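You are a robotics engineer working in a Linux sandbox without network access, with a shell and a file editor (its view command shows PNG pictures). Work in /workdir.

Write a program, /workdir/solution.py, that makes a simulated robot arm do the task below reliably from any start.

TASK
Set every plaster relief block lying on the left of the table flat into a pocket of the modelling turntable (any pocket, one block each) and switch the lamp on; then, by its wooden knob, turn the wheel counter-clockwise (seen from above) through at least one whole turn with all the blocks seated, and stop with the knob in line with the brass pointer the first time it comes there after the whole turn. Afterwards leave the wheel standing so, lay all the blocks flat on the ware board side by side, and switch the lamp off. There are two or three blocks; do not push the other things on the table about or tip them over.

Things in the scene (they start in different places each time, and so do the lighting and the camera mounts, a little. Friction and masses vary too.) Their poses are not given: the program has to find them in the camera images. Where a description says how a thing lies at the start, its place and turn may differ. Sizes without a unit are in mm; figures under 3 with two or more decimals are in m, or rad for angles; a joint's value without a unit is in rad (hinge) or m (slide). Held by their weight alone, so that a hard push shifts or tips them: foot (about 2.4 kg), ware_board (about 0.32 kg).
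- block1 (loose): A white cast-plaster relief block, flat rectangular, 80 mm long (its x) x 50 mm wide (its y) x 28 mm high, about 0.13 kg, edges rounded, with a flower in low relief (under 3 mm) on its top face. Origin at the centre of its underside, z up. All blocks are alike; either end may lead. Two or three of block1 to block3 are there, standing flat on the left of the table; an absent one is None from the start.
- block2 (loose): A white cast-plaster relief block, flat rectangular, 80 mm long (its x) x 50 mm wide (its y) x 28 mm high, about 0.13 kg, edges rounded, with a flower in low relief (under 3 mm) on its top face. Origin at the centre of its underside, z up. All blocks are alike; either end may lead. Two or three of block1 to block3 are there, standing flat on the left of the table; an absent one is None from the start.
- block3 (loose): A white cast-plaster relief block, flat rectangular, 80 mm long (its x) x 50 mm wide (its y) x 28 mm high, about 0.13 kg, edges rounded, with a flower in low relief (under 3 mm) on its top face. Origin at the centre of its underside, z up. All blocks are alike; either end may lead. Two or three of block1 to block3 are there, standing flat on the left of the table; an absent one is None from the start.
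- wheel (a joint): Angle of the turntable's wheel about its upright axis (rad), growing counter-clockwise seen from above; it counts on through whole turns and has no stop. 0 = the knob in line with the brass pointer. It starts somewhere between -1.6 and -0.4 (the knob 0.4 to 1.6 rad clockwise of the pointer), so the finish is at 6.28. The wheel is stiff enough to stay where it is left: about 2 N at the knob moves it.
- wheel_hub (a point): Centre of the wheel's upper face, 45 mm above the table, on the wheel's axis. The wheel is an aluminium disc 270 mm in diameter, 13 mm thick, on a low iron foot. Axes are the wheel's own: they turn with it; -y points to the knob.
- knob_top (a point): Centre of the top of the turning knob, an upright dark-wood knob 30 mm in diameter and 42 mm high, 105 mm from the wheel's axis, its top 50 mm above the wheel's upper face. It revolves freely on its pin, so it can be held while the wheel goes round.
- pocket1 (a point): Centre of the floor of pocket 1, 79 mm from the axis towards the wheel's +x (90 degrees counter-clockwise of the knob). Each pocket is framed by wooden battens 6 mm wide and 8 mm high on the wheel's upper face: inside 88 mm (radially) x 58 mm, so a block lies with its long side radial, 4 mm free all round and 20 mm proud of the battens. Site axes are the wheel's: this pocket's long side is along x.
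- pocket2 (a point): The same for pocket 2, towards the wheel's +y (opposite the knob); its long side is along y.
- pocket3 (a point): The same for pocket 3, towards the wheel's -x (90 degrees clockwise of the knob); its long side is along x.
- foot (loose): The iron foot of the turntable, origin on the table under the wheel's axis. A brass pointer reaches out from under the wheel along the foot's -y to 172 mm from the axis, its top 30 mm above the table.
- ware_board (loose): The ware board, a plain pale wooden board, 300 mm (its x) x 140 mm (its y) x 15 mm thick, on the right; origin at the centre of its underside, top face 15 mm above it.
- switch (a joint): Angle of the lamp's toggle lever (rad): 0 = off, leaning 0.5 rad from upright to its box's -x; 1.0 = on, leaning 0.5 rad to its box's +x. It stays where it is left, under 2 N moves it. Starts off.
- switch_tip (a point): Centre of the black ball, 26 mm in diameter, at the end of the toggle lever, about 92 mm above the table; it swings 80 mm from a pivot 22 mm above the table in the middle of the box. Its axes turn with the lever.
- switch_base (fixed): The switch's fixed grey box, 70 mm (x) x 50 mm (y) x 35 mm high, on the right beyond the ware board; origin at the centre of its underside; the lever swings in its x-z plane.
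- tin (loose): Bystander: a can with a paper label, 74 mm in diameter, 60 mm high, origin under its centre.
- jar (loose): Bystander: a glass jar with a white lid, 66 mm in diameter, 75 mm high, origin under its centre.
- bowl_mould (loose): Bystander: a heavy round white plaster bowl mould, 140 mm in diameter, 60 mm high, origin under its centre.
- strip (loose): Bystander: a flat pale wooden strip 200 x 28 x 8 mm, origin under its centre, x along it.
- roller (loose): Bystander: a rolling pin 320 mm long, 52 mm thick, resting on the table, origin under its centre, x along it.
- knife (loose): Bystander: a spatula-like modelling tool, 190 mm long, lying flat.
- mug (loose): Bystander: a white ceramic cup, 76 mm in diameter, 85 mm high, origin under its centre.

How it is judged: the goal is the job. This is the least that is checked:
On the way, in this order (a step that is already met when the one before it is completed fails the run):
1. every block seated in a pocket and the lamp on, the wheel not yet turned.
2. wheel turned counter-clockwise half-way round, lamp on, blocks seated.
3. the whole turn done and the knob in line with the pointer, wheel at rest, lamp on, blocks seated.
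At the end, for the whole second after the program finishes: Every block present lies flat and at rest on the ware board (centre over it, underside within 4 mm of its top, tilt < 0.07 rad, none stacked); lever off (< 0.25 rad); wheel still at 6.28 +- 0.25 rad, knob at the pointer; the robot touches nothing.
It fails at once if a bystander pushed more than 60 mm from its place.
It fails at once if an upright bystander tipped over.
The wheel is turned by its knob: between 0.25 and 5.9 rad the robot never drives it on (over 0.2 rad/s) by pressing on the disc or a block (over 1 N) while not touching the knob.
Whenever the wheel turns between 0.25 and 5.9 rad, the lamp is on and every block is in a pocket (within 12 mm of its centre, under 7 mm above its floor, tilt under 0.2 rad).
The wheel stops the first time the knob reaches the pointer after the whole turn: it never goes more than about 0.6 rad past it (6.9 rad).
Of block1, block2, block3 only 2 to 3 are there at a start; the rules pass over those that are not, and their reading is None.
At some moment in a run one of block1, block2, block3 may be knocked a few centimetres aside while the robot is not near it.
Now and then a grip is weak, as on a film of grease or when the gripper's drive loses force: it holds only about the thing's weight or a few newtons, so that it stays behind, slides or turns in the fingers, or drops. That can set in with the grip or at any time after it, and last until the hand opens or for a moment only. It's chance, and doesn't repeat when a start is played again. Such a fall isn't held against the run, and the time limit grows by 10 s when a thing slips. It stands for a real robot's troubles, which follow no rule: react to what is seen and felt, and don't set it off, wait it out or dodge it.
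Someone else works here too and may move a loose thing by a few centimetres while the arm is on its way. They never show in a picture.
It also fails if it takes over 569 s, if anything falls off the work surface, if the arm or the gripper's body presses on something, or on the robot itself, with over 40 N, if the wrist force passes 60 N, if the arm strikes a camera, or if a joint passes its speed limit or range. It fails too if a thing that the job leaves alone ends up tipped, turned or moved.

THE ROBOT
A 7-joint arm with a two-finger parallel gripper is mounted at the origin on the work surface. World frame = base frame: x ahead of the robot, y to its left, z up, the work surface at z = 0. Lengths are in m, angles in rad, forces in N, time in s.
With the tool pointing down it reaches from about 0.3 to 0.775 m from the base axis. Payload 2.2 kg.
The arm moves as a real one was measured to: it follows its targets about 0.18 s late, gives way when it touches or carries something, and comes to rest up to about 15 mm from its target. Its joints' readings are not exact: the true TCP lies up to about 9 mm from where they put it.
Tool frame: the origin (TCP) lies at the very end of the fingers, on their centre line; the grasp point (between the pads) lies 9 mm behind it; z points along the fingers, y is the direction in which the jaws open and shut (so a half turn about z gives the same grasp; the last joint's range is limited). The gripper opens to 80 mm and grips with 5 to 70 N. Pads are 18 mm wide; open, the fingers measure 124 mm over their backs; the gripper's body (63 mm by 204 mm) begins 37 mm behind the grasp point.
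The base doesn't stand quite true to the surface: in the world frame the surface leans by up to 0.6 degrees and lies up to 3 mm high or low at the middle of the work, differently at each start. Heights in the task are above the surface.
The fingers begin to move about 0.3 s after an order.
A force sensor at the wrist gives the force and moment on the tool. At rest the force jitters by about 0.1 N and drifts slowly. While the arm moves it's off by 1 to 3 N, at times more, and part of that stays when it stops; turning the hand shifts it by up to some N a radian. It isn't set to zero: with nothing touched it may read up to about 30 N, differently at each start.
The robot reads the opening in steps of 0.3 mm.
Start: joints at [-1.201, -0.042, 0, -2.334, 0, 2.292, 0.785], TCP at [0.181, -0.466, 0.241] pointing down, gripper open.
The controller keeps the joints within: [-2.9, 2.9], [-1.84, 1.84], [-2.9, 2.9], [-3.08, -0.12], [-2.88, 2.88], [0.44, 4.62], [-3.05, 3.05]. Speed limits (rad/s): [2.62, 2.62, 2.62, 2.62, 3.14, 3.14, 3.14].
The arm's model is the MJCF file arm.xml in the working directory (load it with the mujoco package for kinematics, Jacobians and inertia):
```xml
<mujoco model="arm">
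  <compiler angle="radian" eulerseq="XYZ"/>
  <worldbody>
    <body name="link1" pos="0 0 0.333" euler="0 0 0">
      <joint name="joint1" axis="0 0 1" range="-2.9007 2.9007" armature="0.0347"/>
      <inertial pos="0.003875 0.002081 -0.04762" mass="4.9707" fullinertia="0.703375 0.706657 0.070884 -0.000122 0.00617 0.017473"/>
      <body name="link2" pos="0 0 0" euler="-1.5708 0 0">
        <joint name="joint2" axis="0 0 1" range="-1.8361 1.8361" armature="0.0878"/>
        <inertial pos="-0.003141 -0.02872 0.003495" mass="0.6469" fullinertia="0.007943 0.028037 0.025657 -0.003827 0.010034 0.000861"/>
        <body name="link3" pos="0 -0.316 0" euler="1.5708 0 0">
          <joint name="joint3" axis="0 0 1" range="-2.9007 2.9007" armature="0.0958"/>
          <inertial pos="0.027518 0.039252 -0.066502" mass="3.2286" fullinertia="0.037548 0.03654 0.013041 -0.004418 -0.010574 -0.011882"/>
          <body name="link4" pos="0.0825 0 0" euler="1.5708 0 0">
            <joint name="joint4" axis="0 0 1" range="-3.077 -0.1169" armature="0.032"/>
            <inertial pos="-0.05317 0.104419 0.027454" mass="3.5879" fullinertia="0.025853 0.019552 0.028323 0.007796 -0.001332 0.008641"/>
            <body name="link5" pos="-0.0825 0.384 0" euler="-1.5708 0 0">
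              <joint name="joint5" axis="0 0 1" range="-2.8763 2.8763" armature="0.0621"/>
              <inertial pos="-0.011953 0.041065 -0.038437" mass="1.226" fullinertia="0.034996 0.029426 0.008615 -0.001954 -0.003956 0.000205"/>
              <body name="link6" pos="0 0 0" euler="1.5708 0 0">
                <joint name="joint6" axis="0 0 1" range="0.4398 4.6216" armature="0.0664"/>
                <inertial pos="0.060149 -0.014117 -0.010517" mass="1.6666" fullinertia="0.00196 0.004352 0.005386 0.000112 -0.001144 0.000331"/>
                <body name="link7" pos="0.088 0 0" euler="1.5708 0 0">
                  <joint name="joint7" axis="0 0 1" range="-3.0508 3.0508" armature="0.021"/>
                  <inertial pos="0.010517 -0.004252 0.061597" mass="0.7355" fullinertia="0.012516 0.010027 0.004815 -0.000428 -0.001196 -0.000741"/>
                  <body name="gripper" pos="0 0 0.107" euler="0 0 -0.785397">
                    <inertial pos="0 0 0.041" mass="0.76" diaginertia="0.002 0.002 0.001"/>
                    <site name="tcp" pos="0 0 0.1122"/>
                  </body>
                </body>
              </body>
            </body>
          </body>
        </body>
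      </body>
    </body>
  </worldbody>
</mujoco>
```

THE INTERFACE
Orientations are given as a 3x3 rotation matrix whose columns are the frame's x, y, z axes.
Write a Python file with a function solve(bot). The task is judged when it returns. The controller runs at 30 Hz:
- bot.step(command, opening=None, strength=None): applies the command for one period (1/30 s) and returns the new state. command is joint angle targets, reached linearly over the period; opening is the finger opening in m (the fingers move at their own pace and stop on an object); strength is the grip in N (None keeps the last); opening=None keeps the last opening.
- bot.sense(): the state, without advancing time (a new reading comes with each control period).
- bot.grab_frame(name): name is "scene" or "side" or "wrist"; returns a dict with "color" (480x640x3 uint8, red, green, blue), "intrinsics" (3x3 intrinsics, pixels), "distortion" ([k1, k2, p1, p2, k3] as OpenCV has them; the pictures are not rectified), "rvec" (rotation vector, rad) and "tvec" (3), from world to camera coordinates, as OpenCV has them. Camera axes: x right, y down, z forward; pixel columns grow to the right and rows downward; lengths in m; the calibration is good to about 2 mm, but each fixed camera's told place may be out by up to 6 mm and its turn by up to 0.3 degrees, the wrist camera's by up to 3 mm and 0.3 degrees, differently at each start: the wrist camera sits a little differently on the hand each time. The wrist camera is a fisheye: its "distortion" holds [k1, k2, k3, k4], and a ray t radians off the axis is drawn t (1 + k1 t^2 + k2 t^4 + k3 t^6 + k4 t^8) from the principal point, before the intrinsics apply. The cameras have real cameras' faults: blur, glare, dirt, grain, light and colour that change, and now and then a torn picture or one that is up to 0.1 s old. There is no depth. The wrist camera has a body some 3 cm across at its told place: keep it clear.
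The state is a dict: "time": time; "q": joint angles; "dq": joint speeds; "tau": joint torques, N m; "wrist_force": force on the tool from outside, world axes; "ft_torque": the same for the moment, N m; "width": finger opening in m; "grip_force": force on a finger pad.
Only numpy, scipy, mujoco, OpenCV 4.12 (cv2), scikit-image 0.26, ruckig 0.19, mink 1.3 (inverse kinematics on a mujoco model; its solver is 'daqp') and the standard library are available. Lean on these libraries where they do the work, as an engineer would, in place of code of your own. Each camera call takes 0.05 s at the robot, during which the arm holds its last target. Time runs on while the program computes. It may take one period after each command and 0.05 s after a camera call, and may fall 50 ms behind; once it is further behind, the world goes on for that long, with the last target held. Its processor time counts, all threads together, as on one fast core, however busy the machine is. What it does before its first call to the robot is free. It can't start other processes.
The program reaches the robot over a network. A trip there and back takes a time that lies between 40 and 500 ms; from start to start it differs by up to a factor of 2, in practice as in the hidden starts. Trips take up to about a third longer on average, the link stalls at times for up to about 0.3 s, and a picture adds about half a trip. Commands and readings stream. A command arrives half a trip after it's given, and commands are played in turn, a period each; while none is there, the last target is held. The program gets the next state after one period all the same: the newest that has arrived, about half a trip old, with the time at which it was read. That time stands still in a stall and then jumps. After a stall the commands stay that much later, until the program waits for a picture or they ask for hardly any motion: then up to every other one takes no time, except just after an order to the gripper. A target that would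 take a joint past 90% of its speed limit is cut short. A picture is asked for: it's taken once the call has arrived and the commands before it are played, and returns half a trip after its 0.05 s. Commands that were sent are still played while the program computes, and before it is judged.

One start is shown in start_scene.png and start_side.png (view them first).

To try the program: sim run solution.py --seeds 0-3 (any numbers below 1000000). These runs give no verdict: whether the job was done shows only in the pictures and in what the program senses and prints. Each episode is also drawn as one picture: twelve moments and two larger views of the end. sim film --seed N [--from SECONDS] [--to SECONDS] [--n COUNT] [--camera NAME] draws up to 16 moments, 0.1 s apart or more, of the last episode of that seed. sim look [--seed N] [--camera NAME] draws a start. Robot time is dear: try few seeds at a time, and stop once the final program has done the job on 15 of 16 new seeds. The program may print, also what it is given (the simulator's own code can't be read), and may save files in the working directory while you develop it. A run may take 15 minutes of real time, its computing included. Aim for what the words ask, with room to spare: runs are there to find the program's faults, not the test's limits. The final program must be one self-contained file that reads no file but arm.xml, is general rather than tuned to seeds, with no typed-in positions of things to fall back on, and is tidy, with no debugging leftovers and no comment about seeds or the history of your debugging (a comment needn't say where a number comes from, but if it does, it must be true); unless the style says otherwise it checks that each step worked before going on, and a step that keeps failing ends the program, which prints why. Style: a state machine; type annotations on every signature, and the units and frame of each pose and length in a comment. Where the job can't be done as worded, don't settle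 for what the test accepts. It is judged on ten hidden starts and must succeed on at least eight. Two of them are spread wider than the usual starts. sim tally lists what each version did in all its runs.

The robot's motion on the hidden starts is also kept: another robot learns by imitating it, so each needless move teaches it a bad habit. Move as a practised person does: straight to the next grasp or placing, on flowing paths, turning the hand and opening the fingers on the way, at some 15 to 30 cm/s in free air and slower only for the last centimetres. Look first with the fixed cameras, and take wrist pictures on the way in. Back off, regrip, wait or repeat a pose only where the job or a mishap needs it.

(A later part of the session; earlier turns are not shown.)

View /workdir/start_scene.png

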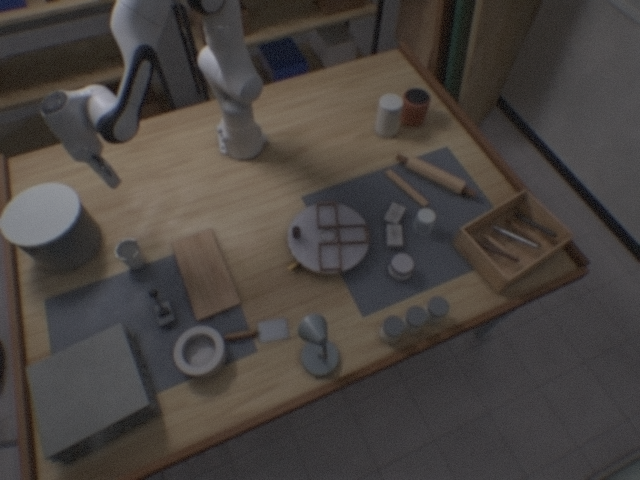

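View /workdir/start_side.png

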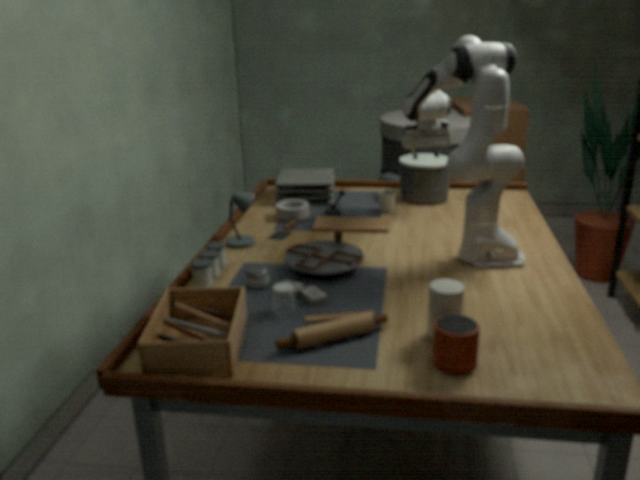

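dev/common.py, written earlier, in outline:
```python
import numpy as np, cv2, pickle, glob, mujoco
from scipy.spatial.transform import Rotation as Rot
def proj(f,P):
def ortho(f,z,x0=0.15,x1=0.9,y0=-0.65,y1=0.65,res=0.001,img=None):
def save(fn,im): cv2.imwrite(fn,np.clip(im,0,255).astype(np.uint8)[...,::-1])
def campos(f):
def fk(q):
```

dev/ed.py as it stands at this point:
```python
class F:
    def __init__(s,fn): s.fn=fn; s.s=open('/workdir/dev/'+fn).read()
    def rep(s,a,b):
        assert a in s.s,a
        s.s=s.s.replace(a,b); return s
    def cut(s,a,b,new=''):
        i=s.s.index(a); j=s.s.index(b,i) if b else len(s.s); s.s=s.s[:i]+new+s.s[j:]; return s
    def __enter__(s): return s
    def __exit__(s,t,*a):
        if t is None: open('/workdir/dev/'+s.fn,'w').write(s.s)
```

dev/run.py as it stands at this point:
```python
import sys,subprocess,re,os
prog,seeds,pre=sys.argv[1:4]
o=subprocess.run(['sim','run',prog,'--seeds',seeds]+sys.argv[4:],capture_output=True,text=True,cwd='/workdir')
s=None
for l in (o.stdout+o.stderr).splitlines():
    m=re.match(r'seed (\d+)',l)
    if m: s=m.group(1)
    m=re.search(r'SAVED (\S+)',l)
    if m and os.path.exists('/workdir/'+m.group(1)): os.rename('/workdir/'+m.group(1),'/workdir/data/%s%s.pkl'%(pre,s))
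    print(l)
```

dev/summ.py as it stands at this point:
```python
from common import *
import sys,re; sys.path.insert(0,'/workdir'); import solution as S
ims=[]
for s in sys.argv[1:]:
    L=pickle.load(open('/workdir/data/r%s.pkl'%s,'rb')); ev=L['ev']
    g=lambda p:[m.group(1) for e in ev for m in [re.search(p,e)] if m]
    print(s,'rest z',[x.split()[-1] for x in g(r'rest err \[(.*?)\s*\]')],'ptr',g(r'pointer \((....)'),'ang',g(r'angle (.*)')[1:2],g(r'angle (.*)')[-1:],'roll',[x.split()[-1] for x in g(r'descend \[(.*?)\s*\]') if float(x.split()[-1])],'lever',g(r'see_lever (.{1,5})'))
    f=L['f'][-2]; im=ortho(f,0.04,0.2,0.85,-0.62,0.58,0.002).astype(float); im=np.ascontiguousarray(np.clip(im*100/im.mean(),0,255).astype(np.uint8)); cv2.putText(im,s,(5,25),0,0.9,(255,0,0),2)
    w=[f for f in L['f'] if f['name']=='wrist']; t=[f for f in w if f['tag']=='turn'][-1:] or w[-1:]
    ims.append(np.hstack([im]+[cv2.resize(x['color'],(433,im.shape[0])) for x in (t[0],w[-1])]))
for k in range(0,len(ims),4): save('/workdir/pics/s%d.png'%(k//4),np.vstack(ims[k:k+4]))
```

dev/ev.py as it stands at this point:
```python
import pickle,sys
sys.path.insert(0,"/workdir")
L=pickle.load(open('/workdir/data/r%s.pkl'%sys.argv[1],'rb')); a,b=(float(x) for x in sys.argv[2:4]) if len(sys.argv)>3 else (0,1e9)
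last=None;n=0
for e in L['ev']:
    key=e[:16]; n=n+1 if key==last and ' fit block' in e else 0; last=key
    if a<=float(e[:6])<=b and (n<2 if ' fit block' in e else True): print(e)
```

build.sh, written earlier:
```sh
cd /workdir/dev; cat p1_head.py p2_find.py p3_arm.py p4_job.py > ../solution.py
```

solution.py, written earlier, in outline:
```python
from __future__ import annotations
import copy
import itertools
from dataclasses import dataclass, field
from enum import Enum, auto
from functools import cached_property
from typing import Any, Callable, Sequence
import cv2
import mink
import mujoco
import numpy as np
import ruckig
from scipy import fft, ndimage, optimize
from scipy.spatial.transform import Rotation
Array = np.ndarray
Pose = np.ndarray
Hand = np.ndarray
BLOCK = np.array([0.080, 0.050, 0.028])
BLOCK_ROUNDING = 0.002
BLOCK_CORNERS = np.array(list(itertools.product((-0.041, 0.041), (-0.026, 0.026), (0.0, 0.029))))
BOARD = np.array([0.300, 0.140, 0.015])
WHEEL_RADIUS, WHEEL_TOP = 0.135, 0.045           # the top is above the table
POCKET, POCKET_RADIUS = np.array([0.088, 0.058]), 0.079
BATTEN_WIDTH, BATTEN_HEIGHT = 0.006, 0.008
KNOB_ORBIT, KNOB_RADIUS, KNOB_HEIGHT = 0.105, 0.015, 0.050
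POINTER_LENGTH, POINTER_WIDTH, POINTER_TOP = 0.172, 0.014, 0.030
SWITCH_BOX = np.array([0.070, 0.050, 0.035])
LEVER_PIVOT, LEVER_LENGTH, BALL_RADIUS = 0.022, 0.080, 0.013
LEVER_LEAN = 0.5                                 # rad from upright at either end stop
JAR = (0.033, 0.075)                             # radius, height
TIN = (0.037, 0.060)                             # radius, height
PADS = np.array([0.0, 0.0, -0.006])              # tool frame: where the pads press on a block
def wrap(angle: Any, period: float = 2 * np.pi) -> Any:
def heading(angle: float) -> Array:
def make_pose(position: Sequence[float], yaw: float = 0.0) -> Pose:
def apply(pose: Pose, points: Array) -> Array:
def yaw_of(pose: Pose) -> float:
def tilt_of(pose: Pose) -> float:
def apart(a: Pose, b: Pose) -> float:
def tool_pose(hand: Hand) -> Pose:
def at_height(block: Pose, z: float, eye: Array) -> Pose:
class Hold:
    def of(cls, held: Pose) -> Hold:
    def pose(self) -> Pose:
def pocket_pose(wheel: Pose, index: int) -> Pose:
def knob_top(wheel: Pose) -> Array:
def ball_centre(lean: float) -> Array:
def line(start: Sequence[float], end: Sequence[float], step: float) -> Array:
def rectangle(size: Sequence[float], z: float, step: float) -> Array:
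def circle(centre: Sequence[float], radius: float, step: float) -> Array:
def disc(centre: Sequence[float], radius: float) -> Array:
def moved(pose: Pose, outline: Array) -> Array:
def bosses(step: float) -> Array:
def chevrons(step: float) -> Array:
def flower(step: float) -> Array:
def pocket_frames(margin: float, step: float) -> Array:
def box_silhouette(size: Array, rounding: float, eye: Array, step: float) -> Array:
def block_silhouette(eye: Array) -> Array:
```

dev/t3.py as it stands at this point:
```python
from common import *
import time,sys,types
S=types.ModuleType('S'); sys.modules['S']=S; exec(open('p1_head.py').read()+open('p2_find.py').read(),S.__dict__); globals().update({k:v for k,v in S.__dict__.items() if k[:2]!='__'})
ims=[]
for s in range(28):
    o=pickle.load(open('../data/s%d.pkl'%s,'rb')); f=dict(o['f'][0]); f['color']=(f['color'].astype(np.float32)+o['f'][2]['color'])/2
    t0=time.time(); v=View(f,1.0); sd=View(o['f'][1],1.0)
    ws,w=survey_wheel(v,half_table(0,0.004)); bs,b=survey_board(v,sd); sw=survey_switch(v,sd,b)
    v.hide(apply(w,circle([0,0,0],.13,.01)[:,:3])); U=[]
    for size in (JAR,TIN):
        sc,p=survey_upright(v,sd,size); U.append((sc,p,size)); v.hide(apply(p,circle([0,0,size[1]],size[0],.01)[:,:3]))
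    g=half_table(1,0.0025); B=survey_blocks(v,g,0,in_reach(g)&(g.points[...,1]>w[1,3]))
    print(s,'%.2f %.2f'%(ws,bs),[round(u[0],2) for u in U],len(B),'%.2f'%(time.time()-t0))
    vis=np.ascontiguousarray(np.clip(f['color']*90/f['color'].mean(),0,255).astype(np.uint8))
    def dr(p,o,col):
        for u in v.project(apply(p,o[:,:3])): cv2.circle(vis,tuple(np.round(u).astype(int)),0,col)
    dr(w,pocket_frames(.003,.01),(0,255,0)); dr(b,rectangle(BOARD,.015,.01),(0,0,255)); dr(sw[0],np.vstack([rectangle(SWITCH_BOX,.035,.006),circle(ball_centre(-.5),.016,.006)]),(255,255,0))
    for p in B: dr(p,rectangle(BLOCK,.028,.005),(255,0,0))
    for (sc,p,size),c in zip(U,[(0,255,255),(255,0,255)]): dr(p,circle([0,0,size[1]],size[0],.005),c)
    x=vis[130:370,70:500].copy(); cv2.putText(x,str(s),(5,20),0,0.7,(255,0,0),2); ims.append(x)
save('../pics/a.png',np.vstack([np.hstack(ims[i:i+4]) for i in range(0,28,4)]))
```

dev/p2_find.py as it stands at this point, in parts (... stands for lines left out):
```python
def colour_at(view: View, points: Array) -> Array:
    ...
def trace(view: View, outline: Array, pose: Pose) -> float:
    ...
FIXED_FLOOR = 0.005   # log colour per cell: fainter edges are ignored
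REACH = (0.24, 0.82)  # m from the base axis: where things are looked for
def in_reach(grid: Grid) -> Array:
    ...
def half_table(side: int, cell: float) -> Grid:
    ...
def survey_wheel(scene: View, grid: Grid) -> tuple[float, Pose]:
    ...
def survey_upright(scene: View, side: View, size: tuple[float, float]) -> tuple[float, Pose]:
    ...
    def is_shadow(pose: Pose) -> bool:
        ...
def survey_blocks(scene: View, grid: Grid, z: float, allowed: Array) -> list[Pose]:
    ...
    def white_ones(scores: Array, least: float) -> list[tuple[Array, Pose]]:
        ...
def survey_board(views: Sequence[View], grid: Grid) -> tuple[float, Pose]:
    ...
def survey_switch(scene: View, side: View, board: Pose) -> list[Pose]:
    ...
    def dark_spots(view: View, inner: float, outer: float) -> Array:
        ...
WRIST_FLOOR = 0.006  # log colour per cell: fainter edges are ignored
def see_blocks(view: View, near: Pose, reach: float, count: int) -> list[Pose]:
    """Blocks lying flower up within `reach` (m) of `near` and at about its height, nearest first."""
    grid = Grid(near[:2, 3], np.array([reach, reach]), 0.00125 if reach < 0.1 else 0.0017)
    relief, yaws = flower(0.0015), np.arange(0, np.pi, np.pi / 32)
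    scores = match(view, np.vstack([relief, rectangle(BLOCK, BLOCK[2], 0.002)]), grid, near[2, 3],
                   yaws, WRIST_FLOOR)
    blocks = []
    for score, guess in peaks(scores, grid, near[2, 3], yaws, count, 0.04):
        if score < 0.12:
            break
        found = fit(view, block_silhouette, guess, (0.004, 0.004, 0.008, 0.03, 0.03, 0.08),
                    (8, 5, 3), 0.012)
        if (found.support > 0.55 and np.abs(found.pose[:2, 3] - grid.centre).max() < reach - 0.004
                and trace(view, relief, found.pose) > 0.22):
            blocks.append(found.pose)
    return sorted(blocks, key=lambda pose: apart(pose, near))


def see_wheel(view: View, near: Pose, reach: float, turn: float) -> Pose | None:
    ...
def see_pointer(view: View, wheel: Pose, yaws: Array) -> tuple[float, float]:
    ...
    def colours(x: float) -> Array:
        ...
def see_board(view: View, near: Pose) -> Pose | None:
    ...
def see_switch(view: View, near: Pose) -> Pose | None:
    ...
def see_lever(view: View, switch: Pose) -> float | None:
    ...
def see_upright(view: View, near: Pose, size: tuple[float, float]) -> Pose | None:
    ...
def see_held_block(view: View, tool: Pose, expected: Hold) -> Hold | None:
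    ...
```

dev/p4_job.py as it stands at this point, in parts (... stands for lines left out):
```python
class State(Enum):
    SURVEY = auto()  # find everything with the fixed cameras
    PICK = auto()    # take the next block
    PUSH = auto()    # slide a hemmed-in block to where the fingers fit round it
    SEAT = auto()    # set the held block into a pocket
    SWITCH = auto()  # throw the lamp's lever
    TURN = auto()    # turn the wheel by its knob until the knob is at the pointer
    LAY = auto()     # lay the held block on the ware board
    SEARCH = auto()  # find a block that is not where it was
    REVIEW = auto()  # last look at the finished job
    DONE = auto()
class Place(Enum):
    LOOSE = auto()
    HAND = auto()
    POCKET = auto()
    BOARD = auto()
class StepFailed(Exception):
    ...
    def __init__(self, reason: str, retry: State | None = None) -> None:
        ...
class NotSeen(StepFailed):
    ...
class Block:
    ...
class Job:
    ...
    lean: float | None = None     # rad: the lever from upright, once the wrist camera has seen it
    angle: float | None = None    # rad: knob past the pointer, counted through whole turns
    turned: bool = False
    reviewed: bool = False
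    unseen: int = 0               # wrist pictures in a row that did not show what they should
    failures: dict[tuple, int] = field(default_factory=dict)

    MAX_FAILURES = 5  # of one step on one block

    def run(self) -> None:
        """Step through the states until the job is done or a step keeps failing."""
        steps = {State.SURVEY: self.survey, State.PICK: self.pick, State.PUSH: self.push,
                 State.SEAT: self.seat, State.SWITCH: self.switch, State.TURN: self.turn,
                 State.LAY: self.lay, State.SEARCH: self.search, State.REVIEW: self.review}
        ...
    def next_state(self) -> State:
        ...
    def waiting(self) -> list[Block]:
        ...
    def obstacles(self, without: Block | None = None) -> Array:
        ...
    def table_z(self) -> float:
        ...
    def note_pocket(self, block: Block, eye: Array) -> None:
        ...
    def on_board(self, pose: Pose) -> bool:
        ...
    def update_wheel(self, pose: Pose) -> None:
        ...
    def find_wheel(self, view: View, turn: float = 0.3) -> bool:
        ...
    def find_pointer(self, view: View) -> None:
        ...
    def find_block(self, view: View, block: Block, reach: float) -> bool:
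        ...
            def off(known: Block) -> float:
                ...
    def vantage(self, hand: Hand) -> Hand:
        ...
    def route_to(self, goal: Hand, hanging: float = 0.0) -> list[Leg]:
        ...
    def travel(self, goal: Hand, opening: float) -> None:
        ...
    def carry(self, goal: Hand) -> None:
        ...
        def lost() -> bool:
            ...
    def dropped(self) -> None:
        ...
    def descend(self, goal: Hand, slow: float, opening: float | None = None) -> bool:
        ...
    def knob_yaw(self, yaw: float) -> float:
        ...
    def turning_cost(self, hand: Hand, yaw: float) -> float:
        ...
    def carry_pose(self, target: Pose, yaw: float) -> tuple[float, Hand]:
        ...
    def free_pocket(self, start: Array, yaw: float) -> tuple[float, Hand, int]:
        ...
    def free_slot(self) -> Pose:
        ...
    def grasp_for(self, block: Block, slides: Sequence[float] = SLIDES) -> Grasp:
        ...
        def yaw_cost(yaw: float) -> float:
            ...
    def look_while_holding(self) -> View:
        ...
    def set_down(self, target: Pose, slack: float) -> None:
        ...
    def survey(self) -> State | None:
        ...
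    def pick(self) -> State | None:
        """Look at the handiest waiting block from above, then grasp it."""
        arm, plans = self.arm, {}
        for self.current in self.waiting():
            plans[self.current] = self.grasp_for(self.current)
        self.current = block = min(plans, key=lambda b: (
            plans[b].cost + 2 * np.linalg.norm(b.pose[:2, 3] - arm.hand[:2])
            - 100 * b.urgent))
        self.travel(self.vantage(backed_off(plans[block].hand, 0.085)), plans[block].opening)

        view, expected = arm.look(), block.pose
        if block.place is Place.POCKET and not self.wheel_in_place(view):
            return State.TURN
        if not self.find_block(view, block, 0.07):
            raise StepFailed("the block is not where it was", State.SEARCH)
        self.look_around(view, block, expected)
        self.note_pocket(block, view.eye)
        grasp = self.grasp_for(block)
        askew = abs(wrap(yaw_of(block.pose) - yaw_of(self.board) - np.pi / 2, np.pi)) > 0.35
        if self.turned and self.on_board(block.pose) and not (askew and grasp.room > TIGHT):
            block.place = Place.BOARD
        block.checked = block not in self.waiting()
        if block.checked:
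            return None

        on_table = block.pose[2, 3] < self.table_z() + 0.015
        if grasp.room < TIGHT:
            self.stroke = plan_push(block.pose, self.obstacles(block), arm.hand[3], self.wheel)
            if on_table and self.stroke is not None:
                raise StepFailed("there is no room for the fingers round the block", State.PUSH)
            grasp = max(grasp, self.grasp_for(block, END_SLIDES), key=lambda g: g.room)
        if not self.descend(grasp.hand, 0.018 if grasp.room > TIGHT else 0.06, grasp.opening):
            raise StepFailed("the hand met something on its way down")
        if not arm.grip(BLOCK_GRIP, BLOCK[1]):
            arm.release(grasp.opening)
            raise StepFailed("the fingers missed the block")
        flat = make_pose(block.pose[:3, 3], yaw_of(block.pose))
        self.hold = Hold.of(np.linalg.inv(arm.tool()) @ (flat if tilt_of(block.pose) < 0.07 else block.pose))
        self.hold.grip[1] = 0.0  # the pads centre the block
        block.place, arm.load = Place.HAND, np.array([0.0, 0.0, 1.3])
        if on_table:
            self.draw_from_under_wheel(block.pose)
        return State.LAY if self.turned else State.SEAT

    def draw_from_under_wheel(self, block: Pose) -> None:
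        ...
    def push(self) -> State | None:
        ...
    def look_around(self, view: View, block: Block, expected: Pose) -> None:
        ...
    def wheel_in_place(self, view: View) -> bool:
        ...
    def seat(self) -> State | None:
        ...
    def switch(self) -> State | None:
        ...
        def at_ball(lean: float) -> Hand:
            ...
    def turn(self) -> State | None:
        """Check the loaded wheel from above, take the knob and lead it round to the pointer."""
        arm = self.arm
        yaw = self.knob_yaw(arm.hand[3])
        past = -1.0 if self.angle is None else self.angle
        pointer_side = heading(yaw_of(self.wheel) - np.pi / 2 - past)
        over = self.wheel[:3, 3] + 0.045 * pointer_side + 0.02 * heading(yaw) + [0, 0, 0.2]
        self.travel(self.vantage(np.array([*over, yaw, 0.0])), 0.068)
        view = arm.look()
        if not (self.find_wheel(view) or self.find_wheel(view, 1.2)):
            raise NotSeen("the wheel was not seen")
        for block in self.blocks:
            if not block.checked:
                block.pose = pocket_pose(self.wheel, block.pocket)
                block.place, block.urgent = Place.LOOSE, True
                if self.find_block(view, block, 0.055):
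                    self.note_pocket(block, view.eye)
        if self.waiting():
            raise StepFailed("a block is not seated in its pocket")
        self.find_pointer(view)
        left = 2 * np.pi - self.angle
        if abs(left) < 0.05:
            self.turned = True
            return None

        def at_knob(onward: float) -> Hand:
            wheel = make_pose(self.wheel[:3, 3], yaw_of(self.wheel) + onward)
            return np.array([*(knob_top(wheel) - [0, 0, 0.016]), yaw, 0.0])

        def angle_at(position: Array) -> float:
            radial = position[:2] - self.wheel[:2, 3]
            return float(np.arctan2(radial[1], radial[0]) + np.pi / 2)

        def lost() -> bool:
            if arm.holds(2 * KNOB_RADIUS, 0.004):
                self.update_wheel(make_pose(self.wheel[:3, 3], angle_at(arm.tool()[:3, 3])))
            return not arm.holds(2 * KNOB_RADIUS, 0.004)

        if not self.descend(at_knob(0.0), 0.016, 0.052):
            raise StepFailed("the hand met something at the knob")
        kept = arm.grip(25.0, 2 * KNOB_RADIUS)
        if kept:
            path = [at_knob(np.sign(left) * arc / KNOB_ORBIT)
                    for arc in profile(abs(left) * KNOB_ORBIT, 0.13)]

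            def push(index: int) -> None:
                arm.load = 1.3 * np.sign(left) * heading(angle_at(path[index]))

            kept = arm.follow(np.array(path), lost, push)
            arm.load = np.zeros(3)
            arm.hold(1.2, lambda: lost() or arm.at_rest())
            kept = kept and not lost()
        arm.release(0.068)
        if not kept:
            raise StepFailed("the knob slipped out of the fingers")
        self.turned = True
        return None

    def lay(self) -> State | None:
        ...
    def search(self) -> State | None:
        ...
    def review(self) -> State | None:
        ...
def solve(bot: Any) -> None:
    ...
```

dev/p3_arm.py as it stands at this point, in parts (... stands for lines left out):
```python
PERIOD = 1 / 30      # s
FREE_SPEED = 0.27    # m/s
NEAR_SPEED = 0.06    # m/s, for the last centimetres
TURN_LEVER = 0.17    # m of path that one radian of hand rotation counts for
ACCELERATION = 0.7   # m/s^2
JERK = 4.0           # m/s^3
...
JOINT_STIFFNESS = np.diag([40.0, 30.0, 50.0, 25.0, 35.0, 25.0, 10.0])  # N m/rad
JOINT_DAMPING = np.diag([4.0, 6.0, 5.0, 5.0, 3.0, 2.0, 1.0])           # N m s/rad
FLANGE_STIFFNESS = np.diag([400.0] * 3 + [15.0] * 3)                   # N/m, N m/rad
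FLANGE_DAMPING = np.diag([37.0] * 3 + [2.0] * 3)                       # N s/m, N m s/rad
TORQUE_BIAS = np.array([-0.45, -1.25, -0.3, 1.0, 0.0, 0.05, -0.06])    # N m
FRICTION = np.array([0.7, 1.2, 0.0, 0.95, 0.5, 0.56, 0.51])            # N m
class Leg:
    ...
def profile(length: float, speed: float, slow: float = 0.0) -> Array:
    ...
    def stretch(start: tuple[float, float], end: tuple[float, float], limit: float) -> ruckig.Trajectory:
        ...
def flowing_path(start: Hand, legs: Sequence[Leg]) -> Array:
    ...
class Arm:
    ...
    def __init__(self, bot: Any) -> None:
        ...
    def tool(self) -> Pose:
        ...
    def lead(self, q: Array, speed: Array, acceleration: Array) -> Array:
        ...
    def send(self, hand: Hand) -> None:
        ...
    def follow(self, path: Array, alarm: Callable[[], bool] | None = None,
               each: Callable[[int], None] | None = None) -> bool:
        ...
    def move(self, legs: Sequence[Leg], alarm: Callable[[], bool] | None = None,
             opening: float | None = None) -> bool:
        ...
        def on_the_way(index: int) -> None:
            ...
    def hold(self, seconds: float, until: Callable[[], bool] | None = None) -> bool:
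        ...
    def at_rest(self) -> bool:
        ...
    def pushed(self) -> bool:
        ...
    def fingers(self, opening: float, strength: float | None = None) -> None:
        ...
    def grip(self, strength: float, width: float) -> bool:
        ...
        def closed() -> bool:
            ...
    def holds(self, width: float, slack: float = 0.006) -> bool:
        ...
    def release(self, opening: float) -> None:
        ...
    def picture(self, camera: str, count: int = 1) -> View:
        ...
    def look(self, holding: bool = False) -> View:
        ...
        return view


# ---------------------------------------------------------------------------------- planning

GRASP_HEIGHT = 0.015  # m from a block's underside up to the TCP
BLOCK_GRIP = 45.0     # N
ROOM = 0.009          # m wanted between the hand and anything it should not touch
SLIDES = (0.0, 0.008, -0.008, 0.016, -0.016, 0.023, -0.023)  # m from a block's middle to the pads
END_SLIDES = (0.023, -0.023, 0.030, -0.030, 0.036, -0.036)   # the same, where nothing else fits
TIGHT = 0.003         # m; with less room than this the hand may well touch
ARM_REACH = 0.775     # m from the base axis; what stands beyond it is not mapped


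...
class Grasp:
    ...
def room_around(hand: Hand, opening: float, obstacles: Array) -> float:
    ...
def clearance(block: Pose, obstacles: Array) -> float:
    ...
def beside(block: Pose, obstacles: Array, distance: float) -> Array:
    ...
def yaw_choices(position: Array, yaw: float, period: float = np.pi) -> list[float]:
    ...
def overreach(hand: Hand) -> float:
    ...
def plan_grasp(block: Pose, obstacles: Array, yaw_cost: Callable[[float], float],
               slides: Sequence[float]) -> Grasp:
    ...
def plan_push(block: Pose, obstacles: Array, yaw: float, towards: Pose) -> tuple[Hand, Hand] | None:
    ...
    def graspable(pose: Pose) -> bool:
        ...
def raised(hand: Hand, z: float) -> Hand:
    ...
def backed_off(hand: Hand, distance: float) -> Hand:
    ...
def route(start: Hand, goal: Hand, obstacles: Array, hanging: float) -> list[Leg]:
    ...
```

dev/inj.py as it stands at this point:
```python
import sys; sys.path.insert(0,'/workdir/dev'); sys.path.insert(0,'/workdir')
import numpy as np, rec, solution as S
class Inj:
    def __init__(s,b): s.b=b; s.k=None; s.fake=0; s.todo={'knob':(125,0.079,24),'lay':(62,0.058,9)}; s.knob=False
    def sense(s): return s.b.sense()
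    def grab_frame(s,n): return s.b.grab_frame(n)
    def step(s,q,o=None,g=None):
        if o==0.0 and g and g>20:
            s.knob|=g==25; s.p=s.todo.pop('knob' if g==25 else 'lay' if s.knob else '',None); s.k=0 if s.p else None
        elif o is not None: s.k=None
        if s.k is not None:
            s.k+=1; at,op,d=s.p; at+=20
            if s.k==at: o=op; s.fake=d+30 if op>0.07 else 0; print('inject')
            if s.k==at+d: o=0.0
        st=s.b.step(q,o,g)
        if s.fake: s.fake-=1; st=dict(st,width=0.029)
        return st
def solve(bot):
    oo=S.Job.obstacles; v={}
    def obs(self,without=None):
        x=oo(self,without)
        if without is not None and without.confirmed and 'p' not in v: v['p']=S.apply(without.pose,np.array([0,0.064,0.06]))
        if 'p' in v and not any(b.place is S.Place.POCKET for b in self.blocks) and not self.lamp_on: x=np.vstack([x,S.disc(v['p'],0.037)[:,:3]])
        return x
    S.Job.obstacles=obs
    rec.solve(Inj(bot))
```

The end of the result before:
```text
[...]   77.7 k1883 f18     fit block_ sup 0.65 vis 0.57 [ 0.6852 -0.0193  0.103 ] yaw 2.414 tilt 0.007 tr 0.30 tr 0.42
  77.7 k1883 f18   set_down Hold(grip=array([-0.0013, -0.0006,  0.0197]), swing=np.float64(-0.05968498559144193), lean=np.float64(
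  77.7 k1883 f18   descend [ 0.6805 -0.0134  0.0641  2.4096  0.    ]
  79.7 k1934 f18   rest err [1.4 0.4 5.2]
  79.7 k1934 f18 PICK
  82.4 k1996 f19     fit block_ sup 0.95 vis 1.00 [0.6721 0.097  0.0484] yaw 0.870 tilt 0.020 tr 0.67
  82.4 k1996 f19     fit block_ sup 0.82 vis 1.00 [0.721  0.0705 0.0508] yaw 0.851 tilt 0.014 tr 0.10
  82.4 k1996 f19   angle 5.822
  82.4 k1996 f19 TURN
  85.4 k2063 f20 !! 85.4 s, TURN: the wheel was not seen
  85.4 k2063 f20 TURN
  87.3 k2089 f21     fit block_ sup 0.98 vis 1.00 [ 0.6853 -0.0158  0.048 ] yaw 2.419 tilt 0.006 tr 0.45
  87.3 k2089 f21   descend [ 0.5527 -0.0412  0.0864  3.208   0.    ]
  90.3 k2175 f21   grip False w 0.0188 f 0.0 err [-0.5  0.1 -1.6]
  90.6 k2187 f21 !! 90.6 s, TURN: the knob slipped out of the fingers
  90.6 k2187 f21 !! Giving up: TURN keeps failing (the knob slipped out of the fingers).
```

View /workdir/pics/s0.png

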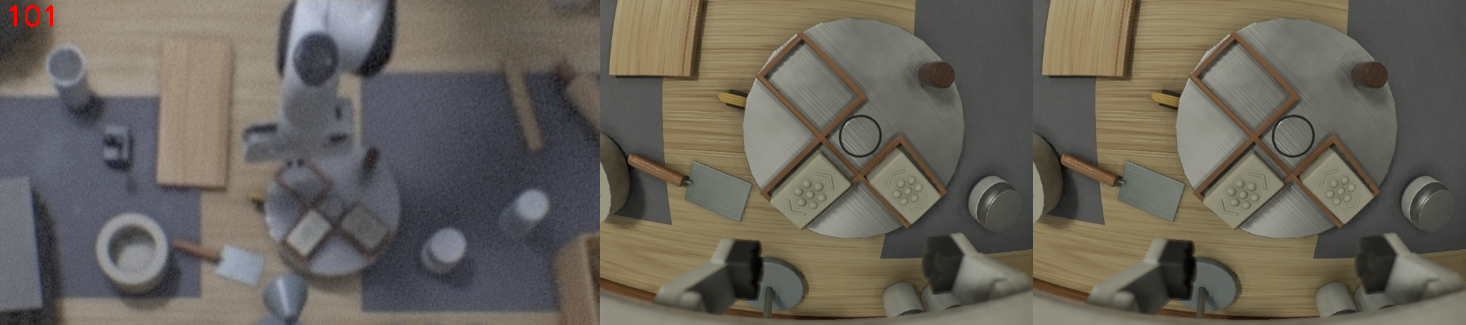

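```bash
cd /workdir/dev; python - <<'EOF'
from common import *
import sys,re; sys.path.insert(0,'/workdir'); import solution as S
R={}
ot=S.trace; W=[]
for fn in sorted(glob.glob('/workdir/data/r*.pkl')):
    L=pickle.load(open(fn,'rb'))
    w=np.array([l[2]['width'] for l in L['log'] if 20<l[2]['grip_force']<26 and l[2]['width']<.04]); 
    if len(w): W.append((w.min().round(4),w.max().round(4)))
    for i,f in enumerate(L['f']):
        for n,a,clear in f['calls']:
            if n=='see_blocks':
                v=S.View(f,.8); v.clear=clear
                for p in S.see_blocks(v,*a):
                    face=S.apply(p,np.vstack([S.rectangle(S.BLOCK-k,.028,.003) for k in (.008,.016,.024,.032,.04)])[:,:3]); face=face[v.sees(face)]
                    c=v.sample(v.image,v.project(face)[None])[0].mean(1)
                    R.setdefault(f['tag'],[]).append((round(ot(v,S.flower(.0015),p),2),round(float(np.percentile(c,95)-np.percentile(c,3)),2),fn[-7:-4]+':%d'%i))
for k,x in R.items(): print(k,len(x),sorted(x)[:12],'\n   ',sorted(x,key=lambda r:-r[1])[:8])
print(min(W),max(W))
EOF
```

```text
pick 118 [(0.22, 1.26, 'r13:3'), (0.23, 1.23, '101:13'), (0.24, 0.99, 'r14:16'), (0.25, 0.66, 'r17:7'), (0.25, 1.19, '101:4'), (0.27, 0.86, '107:22'), (0.27, 1.03, '101:4'), (0.27, 1.52, '104:10'), (0.28, 0.68, 'r17:9'), (0.3, 0.56, '/r7:10'), (0.3, 1.22, '101:12'), (0.33, 0.42, '104:10')] 
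    [(0.27, 1.52, '104:10'), (0.22, 1.26, 'r13:3'), (0.23, 1.23, '101:13'), (0.3, 1.22, '101:12'), (0.45, 1.22, 'r20:5'), (0.25, 1.19, '101:4'), (0.27, 1.03, '101:4'), (0.24, 0.99, 'r14:16')]
turn 48 [(0.24, 0.16, '104:9'), (0.27, 0.16, '103:11'), (0.27, 0.22, '101:11'), (0.27, 0.22, '104:12'), (0.28, 0.22, '100:10'), (0.29, 0.12, 'r14:11'), (0.29, 0.14, 'r26:9'), (0.31, 0.11, '105:9'), (0.32, 0.18, '101:10'), (0.32, 0.24, '/r5:12'), (0.32, 0.28, 'r20:11'), (0.33, 0.15, 'r13:16')] 
    [(0.38, 0.41, '/r7:9'), (0.52, 0.38, 'r17:14'), (0.34, 0.38, '/r7:9'), (0.48, 0.37, 'r17:14'), (0.4, 0.34, '/r5:12'), (0.49, 0.33, 'r20:11'), (0.44, 0.3, 'r17:14'), (0.53, 0.29, '107:12')]
lay 22 [(0.36, 0.37, '105:13'), (0.4, 0.44, '103:17'), (0.4, 1.2, '/r5:16'), (0.42, 0.17, 'r13:29'), (0.43, 0.32, 'r20:15'), (0.44, 0.54, '107:21'), (0.47, 0.48, '103:15'), (0.47, 0.61, '/r7:13'), (0.48, 0.2, 'r13:27'), (0.48, 0.28, 'r26:13'), (0.49, 0.26, '100:15'), (0.49, 0.37, 'r20:17')] 
    [(0.4, 1.2, '/r5:16'), (0.47, 0.61, '/r7:13'), (0.44, 0.54, '107:21'), (0.51, 0.49, 'r14:15'), (0.47, 0.48, '103:15'), (0.49, 0.45, 'r14:17'), (0.4, 0.44, '103:17'), (0.53, 0.44, 'r17:20')]
search 15 [(0.26, 0.77, 'r13:23'), (0.29, 0.37, '107:6'), (0.31, 0.14, 'r13:34'), (0.31, 0.14, 'r13:35'), (0.31, 0.14, 'r13:36'), (0.31, 0.14, 'r13:38'), (0.31, 0.15, 'r13:37'), (0.45, 0.39, 'r17:29'), (0.49, 0.36, 'r17:27'), (0.49, 0.39, 'r17:28'), (0.49, 0.4, 'r17:25'), (0.49, 0.4, 'r17:26')] 
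    [(0.26, 0.77, 'r13:23'), (0.49, 0.4, 'r17:25'), (0.49, 0.4, 'r17:26'), (0.49, 0.39, 'r17:28'), (0.45, 0.39, 'r17:29'), (0.29, 0.37, '107:6'), (0.49, 0.36, 'r17:27'), (0.5, 0.3, '107:16')]
(np.float64(0.0283), np.float64(0.029)) (np.float64(0.029), np.float64(0.0293))
```

```bash
cd /workdir/dev; cat > e7.py <<'EOF'
from ed import F
with F('p2_find.py') as f:
    f.rep('''    blocks = []
    for score, guess''','''    face = np.vstack([rectangle(BLOCK - inset, BLOCK[2], 0.003) for inset in np.arange(0.008, 0.045, 0.008)])

    def shows_flower(pose: Pose) -> bool:
        """A faint flower counts only on an evenly lit face."""
        points = apply(pose, face[:, :3])
        if (seen := view.sees(points)).sum() < 20:
            return False
        grey = view.sample(view.image, view.project(points[seen])[None])[0].mean(axis=1)
        return trace(view, relief, pose) > (0.2 if np.ptp(np.percentile(grey, [3, 95])) < 0.5 else 0.35)

    blocks = []
    for score, guess''')
    f.rep('and trace(view, relief, found.pose) > 0.22):','and shows_flower(found.pose)):')
with F('p4_job.py') as f:
    f.rep('''        if not (self.find_wheel(view) or self.find_wheel(view, 1.2)):
''','''        if not self.find_wheel(view, 0.3 if self.angle is None and not self.unseen else 1.9):
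''')
    f.rep('MAX_FAILURES = 5','MAX_FAILURES = 6')
    f.rep('''        if grasp.room < TIGHT:
            self.stroke''','''        if grasp.room < TIGHT:
            if any(self.grasp_for(b).room > TIGHT for b in self.waiting() if b is not block):
                block.urgent = False
                raise StepFailed("the block is hemmed in, so another goes first")
            self.stroke''')
    f.rep('2 * KNOB_RADIUS, 0.004','KNOB_WIDTH, 0.004').rep('arm.grip(25.0, 2 * KNOB_RADIUS)','arm.grip(KNOB_GRIP, KNOB_WIDTH)')
with F('p3_arm.py') as f:
    f.rep('''ROOM = 0.009 ''','''KNOB_GRIP = 25.0      # N
KNOB_WIDTH = 0.029    # m: the opening read with the pads pressing on the knob
ROOM = 0.009 ''')
with F('inj.py') as f:
    f.rep("v['p']=S.apply(without.pose,np.array([0,0.064,0.06]))","""v['p']=max((S.apply(without.pose,np.array([0,k*0.064,0.06])) for k in (1,-1)),key=lambda p:S.plan_push(without.pose,np.vstack([x,S.disc(p,.037)[:,:3]]),0,self.wheel) is not None)""")
    f.rep("without.confirmed and 'p' not in v","without.confirmed and len(self.waiting())==1 and 'p' not in v")
    f.rep("not any(b.place is S.Place.POCKET for b in self.blocks) and not self.lamp_on","without is not None and without.place is S.Place.LOOSE and not self.lamp_on")
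EOF
python e7.py; sh build.sh;python run.py dev/inj.py 101 r | grep -v 'drawn\|SAVED'; python summ.py 101; python ev.py 101 15 200| grep -v "fit \|see_" | cut -c1-130
```

View /workdir/pics/s0.png

```text
seed 101: ran (97.56 s, 3.64 s of it while the program computed)
  peaks (forces smoothed over 0.04 s; joint_speed as a share of its limit): {'wrist_N': 11.21, 'joint_speed': 0.65}; upsets: ['block1 knocked at 32.5 s']
  printed:
    16.7 s, PICK: there is no room for the fingers round the block
    25.5 s, PICK: there is no room for the fingers round the block
    inject
    60.1 s, TURN: the knob slipped out of the fingers
    inject
    76.1 s, LAY: the block slipped out of the fingers
    Job done after 94.6 s.
1 run
101 rest z ['-0.8', '1.5', '3.1'] ptr ['1.19', '1.11'] ang ['6.276'] ['6.283'] roll ['0.2', '-0.1'] lever ['-0.49', '0.494', '-0.50']
  16.7 k 343 f 5   tight room -0.0103 [0.6007 0.323  0.0192 2.2172 0.    ]
  16.7 k 343 f 5 !! 16.7 s, PICK: there is no room for the fingers round the block
  16.7 k 343 f 5 PUSH
  18.6 k 391 f 5   descend [0.6254 0.264  0.0192 3.788  0.2   ]
  22.6 k 513 f 5 PICK
  25.5 k 578 f 6   tight room -0.0010 [ 0.5495  0.4106  0.0215  0.967  -0.2   ]
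  25.5 k 578 f 6 !! 25.5 s, PICK: there is no room for the fingers round the block
  25.5 k 578 f 6 PUSH
  27.0 k 618 f 6   descend [0.5845 0.49   0.0187 2.5378 0.    ]
  29.5 k 691 f 6 PICK
  32.4 k 757 f 7   descend [ 0.5416  0.3895  0.0209  1.1382 -0.1   ]
  34.9 k 831 f 7   grip True w 0.0499 f 44.8 err [ 0.4  1.3 -2.1]
  34.9 k 831 f 7 SEAT
  38.1 k 908 f 8   set_down Hold(grip=array([-0.0062, -0.001 ,  0.022 ]), swing=np.float64(-0.010038033359784107), lean=np.float64
  38.1 k 908 f 8   descend [0.6737 0.0931 0.067  0.7763 0.    ]
  40.0 k 959 f 8   rest err [1.1 0.2 1.5]
  40.0 k 959 f 8 SWITCH
  43.7 k1050 f 9   descend [ 0.4347 -0.3993  0.0856  1.59    0.    ]
  47.9 k1156 f10 TURN
  50.9 k1225 f11   descend [ 0.5489 -0.0355  0.0875  3.2132  0.    ]
  53.8 k1309 f11   grip True w 0.0283 f 25.0 err [-0.3  1.9 -1.5]
  60.1 k1497 f11 !! 60.1 s, TURN: the knob slipped out of the fingers
  60.1 k1497 f11 TURN
  62.3 k1545 f12   descend [0.5425 0.1067 0.084  3.2048 0.    ]
  65.7 k1638 f12   grip True w 0.0290 f 25.0 err [-0.3  2.1 -1.8]
  68.5 k1725 f12   angle 6.284
  68.5 k1725 f12 PICK
  70.8 k1772 f13   descend [0.5365 0.0504 0.0659 2.9308 0.    ]
  73.2 k1840 f13   grip True w 0.0496 f 45.0 err [-0.   1.3 -1.6]
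  73.2 k1840 f13   angle 6.276
  73.2 k1840 f13 LAY
  76.1 k1908 f14 !! 76.1 s, LAY: the block slipped out of the fingers
  76.1 k1908 f14 PICK
  77.6 k1936 f15   angle 6.276
  77.6 k1936 f15 PICK
  80.6 k2004 f16   descend [0.6382 0.1156 0.0657 1.3627 0.    ]
  83.0 k2071 f16   grip True w 0.0496 f 44.9 err [ 0.3  1.6 -1.8]
  83.0 k2071 f16   angle 6.283
  83.0 k2071 f16 LAY
  86.4 k2155 f17   set_down Hold(grip=array([ 0.001 , -0.0003,  0.0206]), swing=np.float64(0.0002984701521202595), lean=np.float64
  86.4 k2155 f17   descend [ 0.45   -0.2406  0.0295  1.5115  0.    ]
  88.9 k2220 f17   rest err [ 1.2 -0.2  3.1]
  88.9 k2220 f17 SWITCH
  88.9 k2220 f17   descend [ 0.5114 -0.3979  0.0857  1.59    0.    ]
  94.1 k2358 f18 REVIEW
  94.6 k2358 f19     survey_blocks [array([ 0.3295, -0.2297]), array([ 0.4495, -0.2372])]
  94.6 k2358 f19 !! Job done after 94.6 s.
```

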